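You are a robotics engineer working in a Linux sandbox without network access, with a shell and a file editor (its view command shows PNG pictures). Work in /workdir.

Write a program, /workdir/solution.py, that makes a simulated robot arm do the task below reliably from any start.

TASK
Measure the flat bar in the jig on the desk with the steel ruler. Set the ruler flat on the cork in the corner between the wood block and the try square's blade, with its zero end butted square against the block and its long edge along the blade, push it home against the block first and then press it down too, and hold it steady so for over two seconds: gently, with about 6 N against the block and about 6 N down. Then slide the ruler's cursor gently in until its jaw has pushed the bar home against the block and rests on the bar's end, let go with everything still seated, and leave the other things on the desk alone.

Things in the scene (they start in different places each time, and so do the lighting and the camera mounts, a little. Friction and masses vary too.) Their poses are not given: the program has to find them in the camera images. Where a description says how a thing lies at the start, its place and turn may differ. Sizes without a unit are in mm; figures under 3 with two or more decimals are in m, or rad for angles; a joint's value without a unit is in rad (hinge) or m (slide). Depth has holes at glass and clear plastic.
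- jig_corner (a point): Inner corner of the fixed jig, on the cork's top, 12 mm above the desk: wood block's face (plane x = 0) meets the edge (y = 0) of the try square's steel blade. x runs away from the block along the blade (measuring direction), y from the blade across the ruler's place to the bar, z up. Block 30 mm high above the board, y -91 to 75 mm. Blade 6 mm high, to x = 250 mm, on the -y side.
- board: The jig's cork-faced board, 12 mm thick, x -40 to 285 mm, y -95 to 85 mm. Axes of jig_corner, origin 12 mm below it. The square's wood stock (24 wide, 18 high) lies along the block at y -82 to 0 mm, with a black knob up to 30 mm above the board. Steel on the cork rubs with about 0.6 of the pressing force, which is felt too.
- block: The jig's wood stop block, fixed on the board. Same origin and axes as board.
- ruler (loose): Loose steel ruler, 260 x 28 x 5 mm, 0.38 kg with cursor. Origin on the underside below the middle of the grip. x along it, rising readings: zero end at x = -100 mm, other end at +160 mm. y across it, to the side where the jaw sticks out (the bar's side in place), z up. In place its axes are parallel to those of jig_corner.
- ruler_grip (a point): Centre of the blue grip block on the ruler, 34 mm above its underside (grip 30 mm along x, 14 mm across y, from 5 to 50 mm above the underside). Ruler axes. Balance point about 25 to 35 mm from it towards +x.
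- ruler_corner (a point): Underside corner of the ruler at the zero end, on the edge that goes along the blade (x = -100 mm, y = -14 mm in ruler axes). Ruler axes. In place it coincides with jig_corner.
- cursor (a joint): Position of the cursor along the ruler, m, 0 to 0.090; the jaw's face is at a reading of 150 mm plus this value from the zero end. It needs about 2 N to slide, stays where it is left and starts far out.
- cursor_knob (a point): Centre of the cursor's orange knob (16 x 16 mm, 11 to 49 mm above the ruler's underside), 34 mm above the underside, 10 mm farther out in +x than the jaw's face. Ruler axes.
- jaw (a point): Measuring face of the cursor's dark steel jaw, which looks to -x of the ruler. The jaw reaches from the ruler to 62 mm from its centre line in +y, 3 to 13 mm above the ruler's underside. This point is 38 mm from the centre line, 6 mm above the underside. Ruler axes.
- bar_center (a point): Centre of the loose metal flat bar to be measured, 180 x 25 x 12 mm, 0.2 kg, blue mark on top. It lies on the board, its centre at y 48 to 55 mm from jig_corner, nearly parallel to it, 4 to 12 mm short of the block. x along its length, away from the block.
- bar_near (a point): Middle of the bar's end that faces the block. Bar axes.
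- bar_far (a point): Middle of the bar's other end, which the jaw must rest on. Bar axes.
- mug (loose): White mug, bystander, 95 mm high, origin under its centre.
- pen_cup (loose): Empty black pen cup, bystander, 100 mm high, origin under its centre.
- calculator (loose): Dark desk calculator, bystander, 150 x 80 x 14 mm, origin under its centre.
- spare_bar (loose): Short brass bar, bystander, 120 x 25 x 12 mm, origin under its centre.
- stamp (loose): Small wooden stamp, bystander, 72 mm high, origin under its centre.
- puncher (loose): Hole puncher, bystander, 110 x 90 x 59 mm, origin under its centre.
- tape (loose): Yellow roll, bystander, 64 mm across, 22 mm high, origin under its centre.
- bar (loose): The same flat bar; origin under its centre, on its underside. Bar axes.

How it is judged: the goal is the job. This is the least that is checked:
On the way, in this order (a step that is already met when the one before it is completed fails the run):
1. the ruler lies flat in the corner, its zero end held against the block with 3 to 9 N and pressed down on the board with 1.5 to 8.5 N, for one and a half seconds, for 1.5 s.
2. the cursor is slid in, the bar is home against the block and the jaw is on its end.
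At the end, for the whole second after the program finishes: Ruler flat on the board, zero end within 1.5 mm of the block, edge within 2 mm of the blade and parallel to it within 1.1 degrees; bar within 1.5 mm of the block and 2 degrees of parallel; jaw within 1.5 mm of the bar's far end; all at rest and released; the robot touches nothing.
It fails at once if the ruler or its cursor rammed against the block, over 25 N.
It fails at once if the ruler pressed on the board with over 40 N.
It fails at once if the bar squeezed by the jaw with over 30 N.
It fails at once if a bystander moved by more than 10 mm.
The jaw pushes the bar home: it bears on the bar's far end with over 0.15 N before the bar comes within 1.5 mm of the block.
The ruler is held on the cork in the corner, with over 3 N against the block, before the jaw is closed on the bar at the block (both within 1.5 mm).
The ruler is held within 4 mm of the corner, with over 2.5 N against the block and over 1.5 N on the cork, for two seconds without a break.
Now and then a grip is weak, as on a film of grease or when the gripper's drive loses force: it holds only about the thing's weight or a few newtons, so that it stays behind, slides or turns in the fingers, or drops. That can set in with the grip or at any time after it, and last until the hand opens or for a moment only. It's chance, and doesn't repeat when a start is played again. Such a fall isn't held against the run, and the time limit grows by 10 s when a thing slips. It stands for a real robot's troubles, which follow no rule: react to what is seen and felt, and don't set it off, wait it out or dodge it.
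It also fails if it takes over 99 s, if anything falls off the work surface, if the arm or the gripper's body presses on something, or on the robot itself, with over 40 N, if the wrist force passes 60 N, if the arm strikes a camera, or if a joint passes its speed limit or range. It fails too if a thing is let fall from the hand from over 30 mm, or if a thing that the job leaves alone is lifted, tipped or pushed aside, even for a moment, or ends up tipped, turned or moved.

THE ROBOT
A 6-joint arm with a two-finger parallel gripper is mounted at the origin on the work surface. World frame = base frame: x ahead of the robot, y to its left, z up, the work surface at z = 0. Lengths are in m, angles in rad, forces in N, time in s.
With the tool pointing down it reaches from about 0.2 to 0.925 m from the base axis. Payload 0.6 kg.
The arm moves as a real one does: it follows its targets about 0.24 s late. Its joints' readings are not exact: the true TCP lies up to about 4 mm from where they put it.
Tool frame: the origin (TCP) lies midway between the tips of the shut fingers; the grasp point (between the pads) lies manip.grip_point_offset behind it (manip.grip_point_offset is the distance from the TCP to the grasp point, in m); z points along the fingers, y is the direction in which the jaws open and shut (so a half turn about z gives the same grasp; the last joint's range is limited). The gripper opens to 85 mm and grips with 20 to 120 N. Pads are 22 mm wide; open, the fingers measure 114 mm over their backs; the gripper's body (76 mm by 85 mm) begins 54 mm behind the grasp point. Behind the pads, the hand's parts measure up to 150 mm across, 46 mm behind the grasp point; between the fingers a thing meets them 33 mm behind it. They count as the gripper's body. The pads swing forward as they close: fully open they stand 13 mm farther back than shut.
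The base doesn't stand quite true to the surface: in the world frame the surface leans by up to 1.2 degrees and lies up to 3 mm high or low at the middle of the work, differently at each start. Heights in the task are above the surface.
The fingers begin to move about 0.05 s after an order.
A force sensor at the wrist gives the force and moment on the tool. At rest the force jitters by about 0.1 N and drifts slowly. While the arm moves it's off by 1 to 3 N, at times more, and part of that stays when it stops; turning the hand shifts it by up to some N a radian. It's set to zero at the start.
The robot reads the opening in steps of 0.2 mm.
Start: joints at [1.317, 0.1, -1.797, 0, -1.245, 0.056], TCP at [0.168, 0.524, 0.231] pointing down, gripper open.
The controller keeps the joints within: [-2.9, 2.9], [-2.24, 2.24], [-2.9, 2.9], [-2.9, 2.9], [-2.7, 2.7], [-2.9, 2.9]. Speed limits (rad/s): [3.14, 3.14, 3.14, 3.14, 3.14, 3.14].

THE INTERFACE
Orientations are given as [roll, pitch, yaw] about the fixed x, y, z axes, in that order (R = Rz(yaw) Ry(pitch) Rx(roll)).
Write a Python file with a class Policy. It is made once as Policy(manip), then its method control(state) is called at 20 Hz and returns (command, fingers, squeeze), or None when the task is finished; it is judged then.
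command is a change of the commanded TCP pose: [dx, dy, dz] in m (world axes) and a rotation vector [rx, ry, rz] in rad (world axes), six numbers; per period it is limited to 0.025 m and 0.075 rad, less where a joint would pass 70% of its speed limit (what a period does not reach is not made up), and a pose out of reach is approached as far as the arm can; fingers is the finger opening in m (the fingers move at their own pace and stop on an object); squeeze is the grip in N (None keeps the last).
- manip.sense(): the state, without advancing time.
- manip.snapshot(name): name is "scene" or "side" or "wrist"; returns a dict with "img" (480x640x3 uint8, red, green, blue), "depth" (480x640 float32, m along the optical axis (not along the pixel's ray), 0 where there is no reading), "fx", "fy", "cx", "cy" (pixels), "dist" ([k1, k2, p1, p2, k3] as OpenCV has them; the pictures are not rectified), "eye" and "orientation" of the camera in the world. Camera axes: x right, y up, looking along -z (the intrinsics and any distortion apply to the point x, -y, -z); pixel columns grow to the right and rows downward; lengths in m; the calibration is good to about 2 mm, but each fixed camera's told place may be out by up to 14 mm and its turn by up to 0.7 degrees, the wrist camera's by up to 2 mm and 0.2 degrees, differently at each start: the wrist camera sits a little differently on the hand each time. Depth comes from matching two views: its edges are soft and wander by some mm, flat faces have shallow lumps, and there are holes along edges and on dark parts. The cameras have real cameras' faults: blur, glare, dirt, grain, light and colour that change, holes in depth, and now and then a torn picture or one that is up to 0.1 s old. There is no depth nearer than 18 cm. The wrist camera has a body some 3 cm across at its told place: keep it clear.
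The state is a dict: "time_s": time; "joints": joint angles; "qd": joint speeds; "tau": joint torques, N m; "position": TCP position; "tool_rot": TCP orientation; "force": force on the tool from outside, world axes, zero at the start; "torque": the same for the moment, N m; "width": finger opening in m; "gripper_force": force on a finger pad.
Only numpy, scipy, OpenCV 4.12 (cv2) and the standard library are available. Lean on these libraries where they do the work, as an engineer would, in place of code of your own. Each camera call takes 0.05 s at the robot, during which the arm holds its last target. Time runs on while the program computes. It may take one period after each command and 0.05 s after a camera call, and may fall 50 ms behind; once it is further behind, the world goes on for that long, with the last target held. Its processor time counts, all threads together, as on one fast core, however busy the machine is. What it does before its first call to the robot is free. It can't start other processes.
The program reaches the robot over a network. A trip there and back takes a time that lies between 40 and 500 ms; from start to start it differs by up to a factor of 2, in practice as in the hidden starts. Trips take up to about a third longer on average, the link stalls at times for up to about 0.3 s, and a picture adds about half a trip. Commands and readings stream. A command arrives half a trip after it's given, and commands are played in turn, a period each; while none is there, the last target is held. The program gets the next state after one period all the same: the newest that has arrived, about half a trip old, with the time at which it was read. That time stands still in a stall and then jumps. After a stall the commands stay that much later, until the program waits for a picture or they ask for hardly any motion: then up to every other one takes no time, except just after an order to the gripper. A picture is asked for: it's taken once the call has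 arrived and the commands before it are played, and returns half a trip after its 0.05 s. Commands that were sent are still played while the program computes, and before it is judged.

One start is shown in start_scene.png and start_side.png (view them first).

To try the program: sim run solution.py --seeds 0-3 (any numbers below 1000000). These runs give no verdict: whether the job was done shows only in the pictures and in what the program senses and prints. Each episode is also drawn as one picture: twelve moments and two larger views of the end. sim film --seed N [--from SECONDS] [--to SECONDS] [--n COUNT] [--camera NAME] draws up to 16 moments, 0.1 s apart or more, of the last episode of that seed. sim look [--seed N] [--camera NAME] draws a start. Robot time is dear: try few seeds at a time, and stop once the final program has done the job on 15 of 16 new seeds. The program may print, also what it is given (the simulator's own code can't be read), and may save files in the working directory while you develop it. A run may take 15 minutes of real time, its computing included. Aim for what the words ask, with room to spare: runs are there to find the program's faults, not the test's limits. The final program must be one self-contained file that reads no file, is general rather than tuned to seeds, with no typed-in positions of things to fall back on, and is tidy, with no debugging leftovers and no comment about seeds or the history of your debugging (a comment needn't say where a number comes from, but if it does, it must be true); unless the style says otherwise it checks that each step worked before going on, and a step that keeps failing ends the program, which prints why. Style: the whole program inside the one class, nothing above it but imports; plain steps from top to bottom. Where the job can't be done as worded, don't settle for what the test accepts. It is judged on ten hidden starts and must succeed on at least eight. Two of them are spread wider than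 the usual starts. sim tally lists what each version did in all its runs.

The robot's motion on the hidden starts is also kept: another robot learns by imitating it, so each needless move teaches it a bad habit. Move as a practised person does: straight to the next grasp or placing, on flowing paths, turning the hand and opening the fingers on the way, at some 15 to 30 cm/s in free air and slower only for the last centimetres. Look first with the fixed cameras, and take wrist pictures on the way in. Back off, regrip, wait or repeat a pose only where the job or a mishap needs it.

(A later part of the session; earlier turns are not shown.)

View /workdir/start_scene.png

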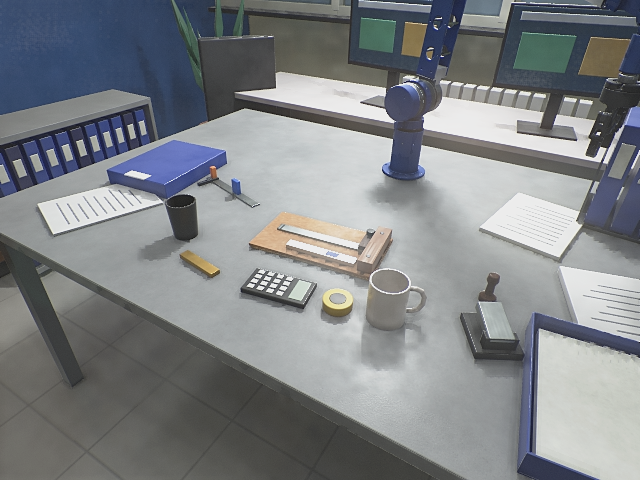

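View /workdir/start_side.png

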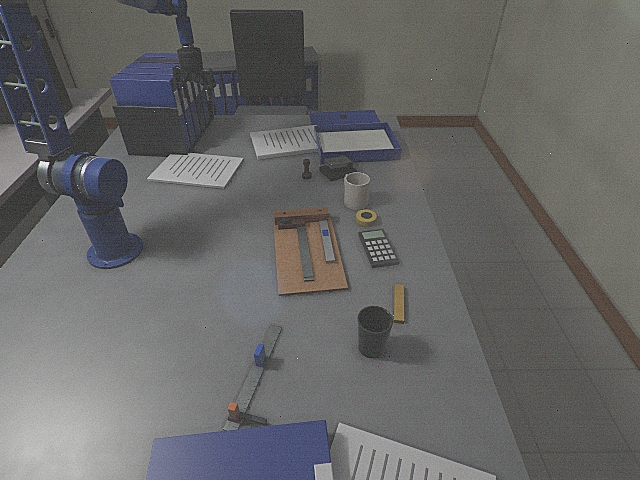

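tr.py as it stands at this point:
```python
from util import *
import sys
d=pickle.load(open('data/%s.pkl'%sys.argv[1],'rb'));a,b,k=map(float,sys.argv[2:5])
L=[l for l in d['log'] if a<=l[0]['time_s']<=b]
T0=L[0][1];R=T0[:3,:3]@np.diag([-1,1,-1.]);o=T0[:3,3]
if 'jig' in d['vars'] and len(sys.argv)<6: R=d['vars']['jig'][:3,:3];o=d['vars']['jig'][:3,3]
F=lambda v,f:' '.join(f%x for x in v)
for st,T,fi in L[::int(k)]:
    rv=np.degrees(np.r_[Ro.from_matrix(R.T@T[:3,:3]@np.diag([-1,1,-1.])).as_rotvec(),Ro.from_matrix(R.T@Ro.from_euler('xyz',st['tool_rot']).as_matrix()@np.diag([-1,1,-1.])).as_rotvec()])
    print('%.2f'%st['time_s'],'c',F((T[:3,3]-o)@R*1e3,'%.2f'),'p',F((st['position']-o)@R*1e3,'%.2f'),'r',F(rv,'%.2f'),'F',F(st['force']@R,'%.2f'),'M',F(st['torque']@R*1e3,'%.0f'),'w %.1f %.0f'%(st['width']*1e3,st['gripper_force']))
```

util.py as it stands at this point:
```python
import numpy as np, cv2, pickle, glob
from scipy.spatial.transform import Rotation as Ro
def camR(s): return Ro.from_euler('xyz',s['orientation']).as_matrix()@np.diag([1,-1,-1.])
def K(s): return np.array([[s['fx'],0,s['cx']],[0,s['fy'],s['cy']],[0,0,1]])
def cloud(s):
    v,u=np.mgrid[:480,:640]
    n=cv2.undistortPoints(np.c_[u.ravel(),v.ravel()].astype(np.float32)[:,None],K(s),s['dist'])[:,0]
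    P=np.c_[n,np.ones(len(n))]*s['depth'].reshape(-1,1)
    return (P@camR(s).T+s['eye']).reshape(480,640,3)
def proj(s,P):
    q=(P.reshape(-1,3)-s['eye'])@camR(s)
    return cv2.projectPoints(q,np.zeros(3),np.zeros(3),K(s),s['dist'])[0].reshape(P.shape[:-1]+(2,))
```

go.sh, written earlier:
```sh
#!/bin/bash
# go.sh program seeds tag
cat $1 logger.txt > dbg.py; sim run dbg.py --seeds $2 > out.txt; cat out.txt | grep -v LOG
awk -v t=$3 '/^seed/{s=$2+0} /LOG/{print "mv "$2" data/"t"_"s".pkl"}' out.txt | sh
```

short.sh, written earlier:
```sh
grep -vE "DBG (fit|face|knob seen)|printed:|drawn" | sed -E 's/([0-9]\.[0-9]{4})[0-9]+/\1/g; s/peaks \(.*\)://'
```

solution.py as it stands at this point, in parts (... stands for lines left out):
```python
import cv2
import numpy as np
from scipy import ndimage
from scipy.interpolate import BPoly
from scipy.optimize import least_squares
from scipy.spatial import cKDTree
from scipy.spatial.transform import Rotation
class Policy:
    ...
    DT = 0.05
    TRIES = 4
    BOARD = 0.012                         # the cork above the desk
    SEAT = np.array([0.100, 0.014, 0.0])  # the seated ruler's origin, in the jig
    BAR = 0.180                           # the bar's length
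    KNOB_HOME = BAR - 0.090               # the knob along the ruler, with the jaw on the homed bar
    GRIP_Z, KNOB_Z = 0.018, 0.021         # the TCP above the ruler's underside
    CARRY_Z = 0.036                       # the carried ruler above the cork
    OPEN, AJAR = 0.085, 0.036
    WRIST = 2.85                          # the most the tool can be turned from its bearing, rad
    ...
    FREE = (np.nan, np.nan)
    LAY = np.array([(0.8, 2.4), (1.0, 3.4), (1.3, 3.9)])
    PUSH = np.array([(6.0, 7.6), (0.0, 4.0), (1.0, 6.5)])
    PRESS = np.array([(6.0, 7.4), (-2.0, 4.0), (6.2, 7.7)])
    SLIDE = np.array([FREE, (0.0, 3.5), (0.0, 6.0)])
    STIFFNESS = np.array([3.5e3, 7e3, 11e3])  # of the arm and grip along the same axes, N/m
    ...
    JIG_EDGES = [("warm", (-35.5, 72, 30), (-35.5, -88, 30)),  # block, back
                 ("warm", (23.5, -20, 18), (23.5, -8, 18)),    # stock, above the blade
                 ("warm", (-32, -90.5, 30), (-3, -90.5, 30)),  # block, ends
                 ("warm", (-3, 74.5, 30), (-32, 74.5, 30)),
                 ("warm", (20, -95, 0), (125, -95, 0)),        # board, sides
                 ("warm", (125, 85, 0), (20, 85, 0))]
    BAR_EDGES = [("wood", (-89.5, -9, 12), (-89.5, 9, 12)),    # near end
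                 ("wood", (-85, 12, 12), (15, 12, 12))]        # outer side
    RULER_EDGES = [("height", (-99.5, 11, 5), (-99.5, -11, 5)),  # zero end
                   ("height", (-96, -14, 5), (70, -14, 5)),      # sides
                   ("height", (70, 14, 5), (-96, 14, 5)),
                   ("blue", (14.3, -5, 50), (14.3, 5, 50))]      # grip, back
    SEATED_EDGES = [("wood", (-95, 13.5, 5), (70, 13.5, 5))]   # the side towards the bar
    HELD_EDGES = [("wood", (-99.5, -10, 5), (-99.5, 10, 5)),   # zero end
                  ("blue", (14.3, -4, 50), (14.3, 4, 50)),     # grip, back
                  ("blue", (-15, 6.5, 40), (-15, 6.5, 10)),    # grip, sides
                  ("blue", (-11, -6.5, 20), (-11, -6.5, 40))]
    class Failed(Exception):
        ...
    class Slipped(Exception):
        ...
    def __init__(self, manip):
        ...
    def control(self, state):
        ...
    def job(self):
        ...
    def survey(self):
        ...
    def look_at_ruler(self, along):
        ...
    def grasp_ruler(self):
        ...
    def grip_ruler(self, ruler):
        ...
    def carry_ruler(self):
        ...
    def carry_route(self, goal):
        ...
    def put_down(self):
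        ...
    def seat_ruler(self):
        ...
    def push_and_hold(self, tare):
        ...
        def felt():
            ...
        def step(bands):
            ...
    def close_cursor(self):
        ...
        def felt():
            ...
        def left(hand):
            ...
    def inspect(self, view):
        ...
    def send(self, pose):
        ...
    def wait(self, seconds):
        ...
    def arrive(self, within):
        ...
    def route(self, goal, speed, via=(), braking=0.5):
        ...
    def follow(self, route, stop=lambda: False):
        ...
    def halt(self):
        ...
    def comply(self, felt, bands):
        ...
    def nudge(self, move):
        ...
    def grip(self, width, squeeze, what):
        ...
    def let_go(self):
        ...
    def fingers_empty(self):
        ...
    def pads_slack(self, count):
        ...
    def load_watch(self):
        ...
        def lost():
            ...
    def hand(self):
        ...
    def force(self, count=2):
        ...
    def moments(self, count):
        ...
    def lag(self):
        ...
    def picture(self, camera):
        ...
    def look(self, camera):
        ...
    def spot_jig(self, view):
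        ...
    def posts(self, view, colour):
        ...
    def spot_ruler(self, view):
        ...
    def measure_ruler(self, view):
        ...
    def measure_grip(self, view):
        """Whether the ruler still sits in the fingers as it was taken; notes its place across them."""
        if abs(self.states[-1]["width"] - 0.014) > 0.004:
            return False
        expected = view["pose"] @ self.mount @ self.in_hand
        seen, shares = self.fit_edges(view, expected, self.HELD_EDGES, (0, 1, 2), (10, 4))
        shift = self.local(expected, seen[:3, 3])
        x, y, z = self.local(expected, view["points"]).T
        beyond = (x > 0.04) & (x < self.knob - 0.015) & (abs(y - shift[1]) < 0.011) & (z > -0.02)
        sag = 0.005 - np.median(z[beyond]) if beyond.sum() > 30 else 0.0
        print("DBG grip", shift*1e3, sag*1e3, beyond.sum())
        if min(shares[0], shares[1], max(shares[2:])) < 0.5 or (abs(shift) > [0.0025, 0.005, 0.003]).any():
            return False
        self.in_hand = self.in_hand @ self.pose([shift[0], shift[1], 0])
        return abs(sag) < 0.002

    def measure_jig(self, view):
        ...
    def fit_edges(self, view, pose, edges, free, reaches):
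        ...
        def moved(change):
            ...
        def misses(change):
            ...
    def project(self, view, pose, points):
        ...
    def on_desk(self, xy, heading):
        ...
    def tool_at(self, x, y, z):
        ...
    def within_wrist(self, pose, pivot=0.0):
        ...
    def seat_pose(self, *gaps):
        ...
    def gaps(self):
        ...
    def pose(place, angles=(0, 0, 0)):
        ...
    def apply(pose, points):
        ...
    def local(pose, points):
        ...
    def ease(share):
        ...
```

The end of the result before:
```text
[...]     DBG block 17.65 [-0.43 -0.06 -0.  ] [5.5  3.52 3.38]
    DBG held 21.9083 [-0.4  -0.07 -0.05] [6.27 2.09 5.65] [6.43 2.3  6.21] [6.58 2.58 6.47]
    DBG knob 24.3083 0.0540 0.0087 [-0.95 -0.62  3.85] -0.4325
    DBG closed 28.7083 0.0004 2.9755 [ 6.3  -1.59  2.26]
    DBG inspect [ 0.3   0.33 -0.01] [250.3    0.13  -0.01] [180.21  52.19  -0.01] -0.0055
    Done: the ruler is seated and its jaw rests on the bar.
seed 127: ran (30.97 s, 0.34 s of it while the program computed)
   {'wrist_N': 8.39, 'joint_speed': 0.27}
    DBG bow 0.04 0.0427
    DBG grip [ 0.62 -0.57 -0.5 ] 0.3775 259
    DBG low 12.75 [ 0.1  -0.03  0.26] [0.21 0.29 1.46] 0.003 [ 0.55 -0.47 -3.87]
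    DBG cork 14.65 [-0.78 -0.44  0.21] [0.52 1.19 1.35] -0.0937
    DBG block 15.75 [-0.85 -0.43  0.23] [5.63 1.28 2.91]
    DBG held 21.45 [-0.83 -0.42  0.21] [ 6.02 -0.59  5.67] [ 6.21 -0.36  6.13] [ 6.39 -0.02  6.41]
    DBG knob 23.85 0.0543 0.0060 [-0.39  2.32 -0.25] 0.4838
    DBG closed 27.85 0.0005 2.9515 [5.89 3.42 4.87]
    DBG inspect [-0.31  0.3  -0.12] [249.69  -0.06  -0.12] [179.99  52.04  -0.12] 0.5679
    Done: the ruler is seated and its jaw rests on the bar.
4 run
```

```bash
cd /workdir; python3 tr.py h_113 6.2 13 2 x| sed 's/ r .* F/ F/'; echo; python3 tr.py h_115 6.8 8.4 2 x| sed 's/ r .* F/ F/'; echo; python3 tr.py h_127 12 22 5 | sed 's/ r .* F/ F/'; python3 -c "
from util import *
d=pickle.load(open('data/h_115.pkl','rb'));print(np.min([l[0]['joints'] for l in d['log']],0))"; sim film --seed 113 --from 6.5 --to 17 --n 12 --camera side
```

```text
6.24 c 0.00 0.00 0.00 p 0.38 -0.23 13.86 F -0.12 -0.39 -0.05 M 20 -2 17 w 36.1 0
6.35 c 0.00 0.00 0.00 p 0.18 -0.21 6.62 F -0.27 -0.49 0.02 M 6 1 19 w 36.1 0
6.44 c 0.00 0.00 0.00 p 0.17 -0.07 3.51 F -0.27 -0.43 -0.09 M 7 3 5 w 36.1 0
6.54 c 0.00 0.00 0.00 p 0.19 0.14 1.96 F -0.50 -0.38 -0.15 M 17 -15 15 w 36.1 0
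6.64 c 0.00 0.00 0.00 p 0.19 0.24 1.21 F -0.21 -0.60 0.09 M 18 -14 29 w 36.1 0
6.75 c 0.00 0.00 0.00 p 0.13 0.22 0.73 F -0.38 -0.58 0.07 M 10 -15 9 w 26.4 0
6.84 c 0.00 0.00 0.00 p 0.09 0.19 0.70 F -0.95 -4.01 4.06 M -738 4 -261 w 13.2 55
6.95 c -0.00 0.00 0.06 p 0.13 0.37 0.70 F -0.75 -1.27 5.41 M -281 54 63 w 12.8 82
7.05 c -0.09 0.01 2.07 p 0.13 0.39 0.70 F -0.50 -0.90 4.72 M -175 38 -72 w 12.8 82
7.14 c -0.44 0.02 4.78 p 0.12 0.37 0.52 F -0.24 -0.48 2.12 M -99 13 -18 w 13.8 18
7.24 c -0.44 0.02 4.78 p 0.10 0.34 0.29 F -0.20 -0.02 1.16 M 35 -14 -32 w 13.8 12
7.35 c -0.44 0.02 4.78 p -0.07 0.04 0.35 F 0.03 0.27 -1.25 M 79 -58 46 w 13.8 12
7.45 c -0.44 0.02 4.78 p -0.58 -0.57 1.38 F 0.05 0.02 -1.23 M 86 -32 25 w 13.8 12
7.54 c -0.44 0.02 4.78 p -0.72 -0.56 2.57 F -0.21 0.06 -0.94 M 55 -14 25 w 13.8 11
8.11 c -0.44 0.02 4.75 p -0.67 -0.31 4.52 F -0.60 -1.03 -1.13 M -130 14 -4 w 13.8 12
8.21 c -0.44 0.02 4.54 p -0.59 -0.16 4.64 F -0.25 -0.19 -2.60 M -10 -7 12 w 13.6 22
8.31 c -0.43 0.02 4.04 p -0.58 -0.16 4.65 F -0.41 -0.49 -2.55 M -23 19 16 w 13.6 22
8.40 c -0.42 0.01 3.25 p -0.58 -0.17 4.64 F -0.40 -0.35 -2.59 M -25 9 23 w 13.6 22
8.50 c -0.42 0.01 2.31 p -0.57 -0.15 4.64 F -0.64 -0.53 -2.23 M -66 19 0 w 13.6 22
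8.60 c -0.41 0.01 1.50 p -0.47 0.00 4.64 F -0.57 -0.73 -2.16 M -75 47 -17 w 13.6 22
8.70 c -0.40 0.00 0.97 p -0.37 0.23 4.63 F -0.86 -1.04 0.27 M -192 138 -8 w 13.6 22
8.80 c -0.44 0.02 4.61 p -0.17 0.51 4.61 F -1.18 -2.12 4.85 M -454 249 -24 w 13.6 23
8.90 c -0.44 0.02 4.61 p 0.13 1.01 4.60 F -1.76 -2.80 8.80 M -651 349 -45 w 13.6 24
9.01 c -0.44 0.02 4.61 p 0.34 1.37 4.59 F -1.76 -2.83 10.23 M -716 385 -54 w 13.6 24
9.09 c -0.44 0.02 4.70 p 0.56 1.74 4.26 F 0.05 -0.10 0.11 M 30 -33 14 w 20.8 0
9.20 c -0.46 0.03 7.45 p 0.25 1.26 4.18 F -0.32 -0.27 -0.03 M 12 -6 26 w 35.5 0
9.30 c -0.46 0.07 16.97 p -0.14 0.64 4.00 F -0.16 -0.35 -0.08 M -4 -5 13 w 36.1 0
9.40 c -0.17 0.12 34.84 p -0.38 0.22 3.95 F -0.38 -0.53 -0.25 M 11 -13 9 w 36.1 0
9.50 c 1.14 0.12 59.37 p -0.62 -0.17 5.12 F -0.06 -0.42 -0.13 M 3 -2 23 w 36.1 0
9.60 c 4.14 0.00 83.74 p -1.15 -0.94 9.44 F -0.79 -0.58 -1.02 M 8 4 8 w 36.1 0
9.71 c 8.51 -0.23 101.06 p -1.21 -0.67 21.14 F -0.51 -0.02 -0.54 M -0 -8 11 w 36.1 0
9.81 c 12.47 -0.47 109.70 p -0.54 0.31 38.82 F -0.30 -0.22 -0.89 M -9 0 10 w 45.6 0
9.90 c 14.00 -0.57 111.98 p 1.18 0.99 58.08 F -0.99 -0.01 -0.27 M 2 -8 23 w 59.0 0
10.00 c 14.05 -0.57 112.04 p 4.17 1.44 78.34 F -0.77 0.48 0.40 M 13 -1 2 w 73.3 0
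10.10 c 14.05 -0.57 112.04 p 7.74 1.47 94.05 F -0.83 -0.89 0.64 M -1 -21 30 w 84.6 0
10.21 c 14.05 -0.57 112.04 p 10.89 0.82 103.80 F 0.00 -0.58 0.47 M -7 8 20 w 85.0 0
10.30 c 14.05 -0.57 112.04 p 12.31 0.05 107.52 F -0.52 -0.64 0.27 M -5 -1 19 w 85.0 0
10.40 c 14.05 -0.57 112.04 p 13.07 -0.51 109.40 F -0.29 -0.54 0.12 M -9 6 19 w 85.0 0
10.50 c 14.03 -0.56 112.00 p 13.46 -0.70 110.41 F -0.24 -0.46 -0.08 M -16 -2 23 w 85.0 0
10.88 c 13.40 -0.41 110.53 p 13.96 -0.59 111.86 F -0.27 -0.47 -0.07 M -7 -8 8 w 85.0 0
10.97 c 11.36 0.09 105.39 p 13.99 -0.54 111.95 F -0.22 -0.45 -0.30 M 5 -7 24 w 82.6 0
11.08 c 8.21 0.87 95.47 p 13.99 -0.54 111.98 F -0.41 -0.40 -0.06 M -7 -8 7 w 67.0 0
11.18 c 5.07 1.64 81.45 p 14.16 -0.26 111.94 F -0.13 -0.60 -0.14 M -9 -17 16 w 53.6 0
11.28 c 2.84 2.18 65.67 p 13.47 0.37 109.37 F -0.24 -0.51 0.11 M -2 -13 23 w 37.2 0
11.38 c 1.56 2.49 49.72 p 11.46 0.66 103.26 F -0.20 -0.38 0.58 M 4 -15 19 w 36.1 0
11.47 c 0.93 2.65 33.75 p 8.70 1.17 93.12 F -0.74 -0.17 0.30 M 9 -5 13 w 36.1 0
11.58 c 0.70 2.70 19.06 p 5.84 1.74 78.92 F -0.84 -0.56 0.46 M 8 -1 13 w 36.1 0
11.68 c 0.65 2.71 8.11 p 3.82 2.14 64.20 F -0.26 -0.31 0.37 M 5 -6 13 w 36.1 0
11.78 c 0.65 2.71 2.02 p 2.38 2.53 48.90 F -0.48 -0.15 -0.29 M 3 -1 16 w 36.1 0
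11.88 c 0.65 2.71 0.08 p 1.56 2.65 35.16 F -0.23 -0.38 -0.23 M 10 5 14 w 36.1 0
11.97 c 0.65 2.71 -0.02 p 1.09 2.60 22.97 F -1.31 -0.86 -0.13 M 22 4 1 w 36.1 0
12.07 c 0.65 2.71 -0.02 p 0.78 2.51 12.08 F -0.63 -0.83 -0.49 M 9 -16 12 w 36.1 0
12.18 c 0.65 2.71 -0.02 p 0.72 2.57 5.72 F -0.36 -0.34 -0.50 M 3 -7 16 w 36.1 0
12.28 c 0.65 2.71 -0.02 p 0.77 2.77 2.95 F -0.17 -0.22 0.17 M 12 -10 12 w 36.1 0
12.37 c 0.65 2.71 -0.02 p 0.81 2.90 1.85 F -0.18 -0.77 0.16 M 13 -9 3 w 36.1 0
12.47 c 0.65 2.71 -0.02 p 0.79 2.96 1.09 F -0.08 -0.56 0.13 M 14 -9 21 w 33.5 0
12.58 c 0.65 2.71 -0.02 p 0.75 2.92 0.65 F -0.34 -0.46 0.19 M 17 -2 20 w 17.7 0
12.68 c 0.65 2.71 -0.02 p 0.78 3.11 0.78 F -0.76 -1.18 5.76 M -306 109 60 w 12.8 82
12.78 c 0.63 2.71 0.59 p 0.79 3.12 0.80 F -0.83 -1.18 5.56 M -279 73 50 w 12.8 82
12.88 c 0.21 2.72 4.76 p 0.80 3.12 0.79 F -0.71 -1.23 5.52 M -282 74 63 w 12.8 82
12.98 c -3.33 2.72 14.04 p 0.78 3.09 0.77 F -0.82 -1.26 5.55 M -286 69 65 w 12.8 82

6.83 c 0.00 0.00 0.00 p -0.09 0.71 1.42 F 0.56 -0.17 -0.07 M 12 -21 6 w 25.5 0
6.92 c 0.00 0.00 0.00 p -0.04 0.46 1.22 F 0.43 -0.22 0.20 M -35 -20 14 w 22.5 0
7.03 c 0.00 0.00 0.00 p -0.04 0.41 1.04 F 0.05 0.91 1.17 M 154 83 42 w 19.5 2
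7.12 c 0.00 0.00 0.00 p 0.10 0.41 1.11 F 0.53 -0.03 4.39 M 18 83 82 w 16.9 13
7.22 c 0.00 0.00 0.00 p 0.44 0.56 1.35 F 2.38 0.01 3.93 M -110 5 -289 w 13.0 77
7.32 c -0.00 0.00 0.06 p 0.46 0.51 1.36 F 0.38 0.26 6.34 M 96 246 -29 w 13.0 79
7.42 c -0.00 0.09 2.07 p 0.46 0.51 1.37 F 0.35 0.51 6.32 M 121 256 -6 w 13.0 79
7.53 c -0.01 1.95 8.72 p 0.46 0.51 1.35 F 0.25 0.34 6.26 M 108 252 -14 w 13.0 79
7.62 c -0.16 10.32 18.59 p 0.46 0.51 1.37 F 0.65 0.43 5.95 M 137 180 -27 w 13.0 79
7.72 c -0.84 25.99 27.30 p -0.50 0.19 1.51 F 0.51 -0.46 -3.81 M -17 48 5 w 13.0 78
7.82 c -2.19 44.87 33.51 p -2.50 0.65 3.78 F 0.40 -0.44 -4.70 M -73 196 0 w 13.0 78
7.92 c -4.14 64.30 37.82 p -2.41 6.37 11.30 F 0.83 -0.74 -3.63 M -88 160 2 w 13.0 78
8.03 c -6.63 83.89 40.96 p -1.25 17.72 20.24 F 1.11 -0.73 -3.44 M -49 123 5 w 13.0 78
8.12 c -9.67 103.52 43.31 p -1.45 32.84 27.73 F 0.98 -0.64 -3.30 M -24 108 8 w 13.0 78
8.22 c -13.24 123.11 45.09 p -2.79 50.12 33.71 F -0.12 -0.34 -3.39 M 3 136 4 w 13.0 78
8.32 c -17.37 142.63 46.45 p -4.55 68.74 38.57 F 0.93 0.38 -4.03 M 4 125 10 w 13.0 78

12.00 c 100.08 14.58 19.06 p 101.92 17.06 24.83 F 0.50 -0.18 -3.88 M 3 162 -6 w 12.8 79
12.24 c 99.55 14.03 18.85 p 100.32 15.64 20.88 F 0.27 -0.03 -3.74 M -6 152 -5 w 12.8 79
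12.50 c 99.54 14.03 18.85 p 99.27 14.61 19.47 F 0.45 -0.20 -3.32 M 22 54 4 w 12.8 79
12.75 c 99.51 14.01 18.84 p 99.14 14.58 19.37 F 0.55 -0.02 -2.53 M 68 -26 18 w 12.8 79
13.00 c 99.37 13.92 18.78 p 98.99 14.36 19.40 F 0.49 0.11 -2.94 M 76 9 15 w 12.8 79
13.25 c 99.22 13.84 18.72 p 98.88 14.32 19.45 F 0.52 0.46 -3.14 M 113 19 -27 w 12.8 79
13.50 c 99.09 13.77 18.65 p 98.78 14.28 19.43 F 0.50 0.53 -3.27 M 146 19 -42 w 12.8 79
13.75 c 98.96 13.71 18.59 p 98.63 14.25 19.43 F 0.62 0.58 -2.86 M 176 -3 -51 w 12.8 79
14.00 c 98.84 13.65 18.53 p 98.51 14.22 19.38 F 0.68 0.77 -2.87 M 220 -33 -66 w 12.8 79
14.25 c 98.72 13.63 18.47 p 98.40 14.20 19.36 F 0.76 1.17 -2.72 M 266 -58 -81 w 12.8 79
14.50 c 98.61 13.63 18.42 p 98.30 14.18 19.35 F 1.09 1.13 -2.29 M 291 -102 -95 w 12.8 79
14.75 c 98.28 13.63 18.41 p 98.24 14.16 19.34 F 1.38 1.13 -1.48 M 289 -158 -92 w 12.8 79
15.00 c 97.83 13.63 18.41 p 98.20 14.16 19.33 F 2.59 0.91 -0.79 M 261 -374 -60 w 12.8 79
15.24 c 97.51 13.63 18.41 p 98.17 14.14 19.31 F 4.43 1.23 -0.40 M 310 -647 -40 w 12.8 79
15.49 c 97.34 13.63 18.41 p 98.17 14.15 19.33 F 5.78 1.09 -0.18 M 320 -884 -52 w 12.8 79
15.75 c 97.23 13.63 18.39 p 98.17 14.16 19.34 F 6.30 1.20 -0.25 M 310 -945 -38 w 12.8 79
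16.00 c 97.16 13.63 18.28 p 98.17 14.15 19.33 F 6.54 1.18 -0.27 M 312 -978 -28 w 12.8 79
16.24 c 97.10 13.63 18.18 p 98.18 14.15 19.32 F 6.58 1.12 -0.00 M 280 -991 -37 w 12.8 79
16.50 c 97.10 13.63 18.09 p 98.17 14.15 19.33 F 6.75 0.96 0.44 M 246 -1006 -22 w 12.8 79
16.75 c 97.10 13.63 18.01 p 98.18 14.15 19.31 F 6.91 0.66 0.75 M 221 -1018 -26 w 12.8 79
17.00 c 97.10 13.63 17.93 p 98.17 14.14 19.30 F 6.68 0.61 0.97 M 175 -999 -21 w 12.8 79
17.25 c 97.10 13.63 17.86 p 98.17 14.15 19.31 F 6.67 0.36 1.21 M 165 -995 -28 w 12.8 79
17.50 c 97.10 13.63 17.80 p 98.16 14.15 19.31 F 6.74 0.33 1.37 M 142 -987 -30 w 12.8 79
17.75 c 97.08 13.63 17.74 p 98.17 14.15 19.31 F 6.62 0.08 1.54 M 112 -993 -34 w 12.8 79
18.00 c 97.06 13.63 17.69 p 98.17 14.15 19.30 F 6.61 0.07 1.97 M 89 -991 -25 w 12.8 79
18.25 c 97.02 13.63 17.65 p 98.17 14.16 19.33 F 6.51 0.04 2.06 M 76 -983 -22 w 12.8 80
18.50 c 96.96 13.63 17.60 p 98.18 14.15 19.31 F 6.46 0.02 2.19 M 73 -975 -18 w 12.8 80
18.75 c 96.94 13.63 17.57 p 98.17 14.16 19.31 F 6.72 -0.23 2.40 M 40 -1008 -14 w 12.8 80
19.00 c 96.94 13.63 17.53 p 98.16 14.16 19.31 F 6.82 -0.33 2.47 M 26 -1010 -31 w 12.8 80
19.24 c 96.94 13.63 17.50 p 98.19 14.15 19.29 F 6.87 -0.22 2.62 M 19 -1020 -26 w 12.8 80
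19.49 c 96.94 13.63 17.48 p 98.17 14.15 19.30 F 6.78 -0.38 2.84 M 14 -1022 -21 w 12.8 80
19.75 c 96.94 13.63 17.45 p 98.17 14.15 19.31 F 6.85 -0.35 2.85 M 8 -1004 -14 w 12.8 80
20.00 c 96.94 13.63 17.43 p 98.17 14.16 19.31 F 6.92 -0.42 2.95 M -25 -1007 -38 w 12.8 80
20.25 c 96.94 13.63 17.42 p 98.19 14.14 19.30 F 6.90 -0.38 3.02 M -13 -1012 -36 w 12.8 80
20.50 c 96.94 13.63 17.41 p 98.18 14.16 19.31 F 6.98 -0.39 3.07 M -22 -1011 -35 w 12.8 80
20.75 c 96.94 13.63 17.41 p 98.18 14.15 19.30 F 6.86 -0.55 3.10 M -29 -1006 -29 w 12.8 80
21.00 c 96.94 13.63 17.41 p 98.17 14.16 19.31 F 6.84 -0.55 3.21 M -25 -1012 -26 w 12.8 80
21.25 c 96.94 13.63 17.41 p 98.20 14.17 19.31 F 6.75 -0.48 3.17 M -29 -1008 -23 w 12.8 80
21.50 c 96.94 13.63 17.41 p 98.18 14.16 19.31 F 6.84 -0.43 3.14 M -31 -1006 -20 w 12.8 80
21.75 c 96.99 13.63 17.95 p 95.71 13.54 18.56 F 0.07 -0.50 0.08 M -10 12 -8 w 32.4 0
22.00 c 113.68 13.64 26.16 p 94.94 13.60 18.11 F 0.34 -0.19 -0.13 M -6 6 -6 w 36.1 0
[-0.48526154 -0.29959912 -2.26035385 -0.00817371 -1.24474715 -2.78387993]
picture: /workdir/pics/part_0_113.png
```

```bash
cd /workdir; sed -i 's/\[0.0025, 0.005, 0.003\]/[0.006, 0.005, 0.003]/; s/self.HELD_EDGES, (0, 1, 2), (10, 4)/self.HELD_EDGES, (0, 1, 2), (12, 4)/; s/TRIES = 4/TRIES = 5/' solution.py
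cat > inj.txt <<'E'

_Q = Policy
class Policy(_Q):
    left = 0
    def control(s, st):
        r = _Q.control(s, st)
        if r is None: return r
        if not s.left and FAULTS and s.in_hand is not None and st['gripper_force'] > 30 and FAULTS[0][0](s, s.gaps(), st):
            s.left = FAULTS.pop(0)[1]; s.w = st['width'] + 0.0022; print('INJECT', st['time_s'], s.gaps())
        if s.left:
            s.left -= 1
            return r[0], max(r[1], s.w), r[2]
        return r
E
(cat solution.py inj.txt; echo "FAULTS=[(lambda s,g,t:g[0]<.23,8),(lambda s,g,t:g[2]<.001 and s.force()[0]>6,13),(lambda s,g,t:t['width']>.0145 and g[0]<.115,10)]") > i1.py
(cat solution.py inj.txt; echo "FAULTS=[(lambda s,g,t:g[0]<.13,2),(lambda s,g,t:g[0]<.007 and .02<g[2]<.031 and t['position'][2]<s.states[-3]['position'][2],8)]") > i2.py
./go.sh i1.py 20 i | sh short.sh; grep drawn out.txt; ./go.sh i2.py 21 i | sh short.sh; grep drawn out.txt
```

```text
seed 20: ran (42.43 s, 0.24 s of it while the program computed)
   {'wrist_N': 7.39, 'joint_speed': 0.27}
    DBG bow 0 inf
    INJECT 8.0 [ 0.23 -0.07  0.03]
    Taking hold again: the ruler moved in the fingers on the way
    DBG bow 0 inf
    DBG grip [ 0.88 -0.14  0.23] -0.4762 229
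    DBG bow 0 inf
    DBG grip [-0.36 -0.11  0.42] -0.3883 227
    DBG low 17.825 [-0.05 -0.3   0.52] [-0.1   0.03  0.08] 0.0027 [-0.03 -0.05 -3.83]
    DBG cork 21.825 [-0.82 -0.74 -0.32] [2.65 2.53 1.34] -0.1621
    DBG block 23.225 [-0.84 -0.77 -0.4 ] [5.61 2.21 3.8 ]
    INJECT 23.375 [-0. -0. -0.]
    Gripping afresh: the ruler gives in the fingers
    DBG cork 25.925 [-0.02 -0.57 -0.02] [0.27 1.48 2.91] -0.0587
    DBG block 27.125 [-0.06 -0.63  0.1 ] [5.5  3.56 0.59]
    DBG held 32.975 [-0.03 -0.59 -0.02] [6.33 1.02 5.67] [6.56 1.25 6.39] [6.88 1.64 6.79]
    DBG knob 35.3 0.0349 0.0072 [-0.35  1.26 -0.84] 1.7427
    INJECT 36.275 [0.11 0.   0.  ]
    DBG closed 39.375 -0.0001 2.5 [ 5.86  3.65 -0.97]
    DBG inspect [-0.21  0.63 -0.05] [249.79   0.35  -0.05] [180.5   52.43  -0.05] 1.2111
    Done: the ruler is seated and its jaw rests on the bar.
1 run
seed 20 drawn, picture: /workdir/pics/film_40_20.png
seed 21: ran (53.08 s, 0.35 s of it while the program computed)
   {'wrist_N': 16.72, 'joint_speed': 0.28}
    DBG bow 0 inf
    INJECT 8.45 [ 0.13 -0.01  0.04]
    Taking hold again: the ruler moved in the fingers on the way
    DBG bow 0 inf
    DBG grip [0.39 0.43 3.56] -4.1003 231
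    DBG grip [0.38 0.38 3.5 ] -3.9898 232
    Taking hold again: the ruler moved in the fingers on the way
    DBG bow 0 inf
    DBG grip [ 0.61  0.19 -0.36] 0.0901 246
    INJECT 26.3667 [0.01 0.   0.02]
    Taking hold again: the ruler did not come down freely
    DBG bow 0 inf
    DBG grip [ 0.56  0.14 -0.11] 0.1194 251
    DBG low 34.4333 [ 0.73 -0.18  0.9 ] [ 0.06 -0.06  0.06] 0.003 [-0.07  0.02 -3.67]
    DBG cork 37.925 [-0.44 -0.65  0.23] [3.07 3.13 1.34] -0.0152
    DBG block 39.2833 [-0.44 -0.69  0.06] [5.55 3.84 2.6 ]
    DBG held 43.625 [-0.45 -0.66  0.06] [6.13 2.94 5.78] [6.31 3.08 6.26] [6.49 3.3  6.49]
    DBG knob 45.8333 0.0492 0.0064 [-1.09  1.32  1.58] -1.2180
    DBG closed 49.9833 0.0004 2.7621 [5.96 3.52 5.74]
    DBG inspect [ 0.08  0.63 -0.1 ] [250.07  -0.37  -0.1 ] [180.23  51.91  -0.1 ] -0.6372
    Done: the ruler is seated and its jaw rests on the bar.
1 run
seed 21 drawn, picture: /workdir/pics/film_41_21.png
```

```bash
cd /workdir; grep face out.txt; python3 -c "
from util import *
r=[]
for k,ii in ((20,(3,4,5)),(21,(3,4,6))):
    d=pickle.load(open('data/i_%d.pkl'%k,'rb'));p=d['pics'];print([(q['name'],q['state']['time_s']) for q in p])
    r.append(np.hstack([p[i]['img'][...,::-1] for i in ii]))
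    F=np.array([np.linalg.norm(l[0]['force']) for l in d['log']]);print(F.max(),d['log'][F.argmax()][0]['time_s'])
cv2.imwrite('m.png',np.vstack(r))"; python3 tr.py i_20 12.5 15.5 2
```

View /workdir/m.png

```text
    DBG face 0.0009820734884660777 -0.0047504424147665515 0.0006000763635544384 2209
    DBG face 0.04515066245982817 -0.03344495322228249 -0.002842091834129312 893
    DBG face 0.033469780315693705 0.003499977494041203 -0.003149176682072027 981
    DBG face 0.049002651203728535 -0.014325975309581119 -0.002910123191482326 873
    DBG face -0.00037322047687327184 -0.36160531208597135 -0.000786601039125534 2221
    DBG face -5.094884722415855e-05 0.0012791874304042602 0.0005099057460854396 2158
    DBG face 0.0007296866323425722 0.004976097430532519 0.0005106946979728899 2134
    DBG face 0.00023412076133156316 0.00205417974796258 0.00045690295297069587 1933
[('side', 0.1333), ('wrist', 0.3583), ('wrist', 4.8333), ('wrist', 8.9167), ('wrist', 9.075), ('wrist', 10.7417), ('wrist', 14.1583), ('wrist', 15.625), ('wrist', 40.9917)]
15.177545318590793 6.75
[('side', 0.1167), ('wrist', 0.3333), ('wrist', 4.4), ('wrist', 9.4667), ('wrist', 9.6167), ('wrist', 11.3083), ('wrist', 11.5083), ('wrist', 11.725), ('side', 11.8667), ('wrist', 13.2167), ('wrist', 16.7667), ('wrist', 16.9167), ('wrist', 22.2583), ('wrist', 25.3083), ('wrist', 29.275), ('wrist', 32.325), ('wrist', 51.6417)]
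17.616655697894785 27.7583
12.54 c 289.28 -26.91 20.32 p 288.64 -26.51 21.79 r 0.45 5.11 -6.62 0.49 5.21 -6.60 F 0.24 -0.55 0.04 M -22 -60 -12 w 20.3 0
12.64 c 289.28 -26.91 20.32 p 288.75 -26.37 21.83 r 0.45 5.11 -6.62 0.50 5.21 -6.61 F -0.31 -0.89 5.02 M -111 67 -32 w 12.8 80
12.74 c 289.28 -26.89 20.93 p 288.76 -26.37 21.84 r 0.45 5.11 -6.62 0.50 5.21 -6.61 F -0.14 -0.83 5.19 M -88 73 -29 w 12.8 80
12.84 c 288.91 -26.64 25.09 p 288.75 -26.38 21.83 r 0.45 5.11 -6.62 0.50 5.21 -6.61 F -0.28 -0.74 5.26 M -92 76 -29 w 12.8 80
12.94 c 285.17 -24.80 34.08 p 288.75 -26.38 21.83 r 0.45 5.09 -6.59 0.50 5.21 -6.61 F -0.19 -0.93 5.16 M -83 72 -53 w 12.8 80
13.03 c 273.68 -19.82 43.49 p 288.73 -26.46 21.88 r 0.44 4.81 -6.17 0.49 5.21 -6.61 F 0.56 0.30 0.59 M 144 -168 -29 w 12.8 80
13.13 c 256.51 -13.24 49.51 p 287.87 -27.98 23.29 r 0.39 4.06 -5.03 0.24 5.30 -6.70 F 0.17 -1.20 -4.48 M -45 -40 1 w 12.8 79
13.24 c 237.80 -6.96 52.70 p 284.22 -27.19 29.26 r 0.33 2.95 -3.35 0.14 5.29 -6.71 F 0.83 -0.83 -3.52 M -65 -53 -9 w 12.8 79
13.34 c 218.66 -1.40 54.32 p 276.60 -22.28 37.71 r 0.26 1.73 -1.51 0.30 4.96 -6.31 F 1.18 -0.93 -3.80 M -30 -52 -11 w 12.8 79
13.44 c 199.25 3.35 55.05 p 263.83 -16.10 44.97 r 0.20 0.65 0.14 0.39 4.38 -5.43 F 1.84 -0.19 -3.57 M 0 -13 -4 w 12.8 79
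13.53 c 199.25 3.35 55.05 p 249.16 -10.75 49.43 r 0.20 0.65 0.14 0.35 3.63 -4.24 F 0.62 -0.25 -3.43 M -15 44 -12 w 12.8 79
13.64 c 199.25 3.35 55.05 p 229.97 -4.84 52.67 r 0.20 0.65 0.14 0.26 2.57 -2.57 F -0.22 -0.75 -3.57 M 21 122 -1 w 12.8 79
13.74 c 199.25 3.35 55.05 p 214.40 -0.64 54.35 r 0.20 0.65 0.14 0.22 1.76 -1.20 F -0.38 -0.19 -3.57 M 20 213 -14 w 12.8 79
13.84 c 199.25 3.35 55.05 p 205.56 1.50 55.15 r 0.20 0.65 0.14 0.19 1.28 -0.45 F -0.83 -0.13 -4.17 M 1 194 -5 w 12.8 79
13.94 c 199.25 3.35 55.05 p 201.75 2.49 55.55 r 0.20 0.65 0.14 0.18 1.01 -0.12 F -0.26 -0.58 -3.85 M -13 156 -6 w 12.8 79
14.21 c 199.13 3.38 55.64 p 199.60 3.27 55.94 r 0.20 0.65 0.14 0.19 0.79 0.04 F 0.28 -0.50 -3.85 M -30 131 -3 w 12.8 79
14.31 c 195.59 4.20 57.45 p 199.36 3.37 55.98 r 0.20 0.65 0.14 0.19 0.77 0.06 F -0.04 -0.51 -3.72 M -18 137 -3 w 12.8 79
14.41 c 185.81 6.14 58.01 p 199.15 3.40 56.02 r 0.20 0.58 0.23 0.19 0.77 0.08 F 0.12 -0.40 -3.80 M -8 138 -6 w 12.8 79
14.51 c 170.22 8.68 57.37 p 198.36 3.48 56.49 r 0.18 0.29 0.68 0.17 0.76 0.08 F 0.14 -0.43 -3.80 M -20 110 -13 w 12.8 79
14.61 c 151.10 10.97 56.16 p 195.31 4.23 57.51 r 0.16 -0.15 1.34 0.18 0.74 0.08 F 0.70 -0.59 -3.76 M -36 71 -7 w 12.8 79
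14.71 c 133.42 12.23 55.21 p 188.10 5.86 58.36 r 0.15 -0.31 1.58 0.21 0.66 0.18 F 0.86 -0.31 -3.20 M -23 68 -6 w 12.8 79
14.81 c 120.76 12.55 54.77 p 176.06 8.14 58.92 r 0.15 -0.31 1.58 0.25 0.45 0.52 F 1.19 -0.62 -4.14 M -12 81 -0 w 12.8 79
14.91 c 114.19 12.50 54.66 p 160.43 10.12 58.27 r 0.15 -0.31 1.58 0.21 0.19 0.98 F 0.40 -1.00 -4.20 M -5 142 -12 w 12.8 79
15.00 c 112.41 12.46 54.65 p 145.55 11.48 57.47 r 0.15 -0.31 1.58 0.18 0.03 1.31 F 0.21 -0.07 -3.97 M -9 185 -4 w 12.8 79
15.11 c 112.37 12.46 54.65 p 130.61 12.36 56.70 r 0.15 -0.31 1.58 0.17 -0.08 1.54 F -0.13 -0.90 -4.24 M -8 231 -1 w 12.8 79
15.21 c 112.37 12.46 54.65 p 121.32 12.55 56.18 r 0.15 -0.31 1.58 0.15 -0.14 1.63 F -0.34 -0.37 -3.70 M -25 228 -7 w 12.8 79
15.31 c 112.37 12.46 54.65 p 116.29 12.60 55.90 r 0.15 -0.31 1.58 0.15 -0.17 1.64 F -0.35 -0.29 -4.01 M -11 192 -6 w 12.8 79
15.40 c 112.37 12.46 54.65 p 114.15 12.62 55.77 r 0.15 -0.31 1.58 0.14 -0.19 1.60 F 0.05 -0.14 -3.37 M -18 180 -15 w 12.8 79
```

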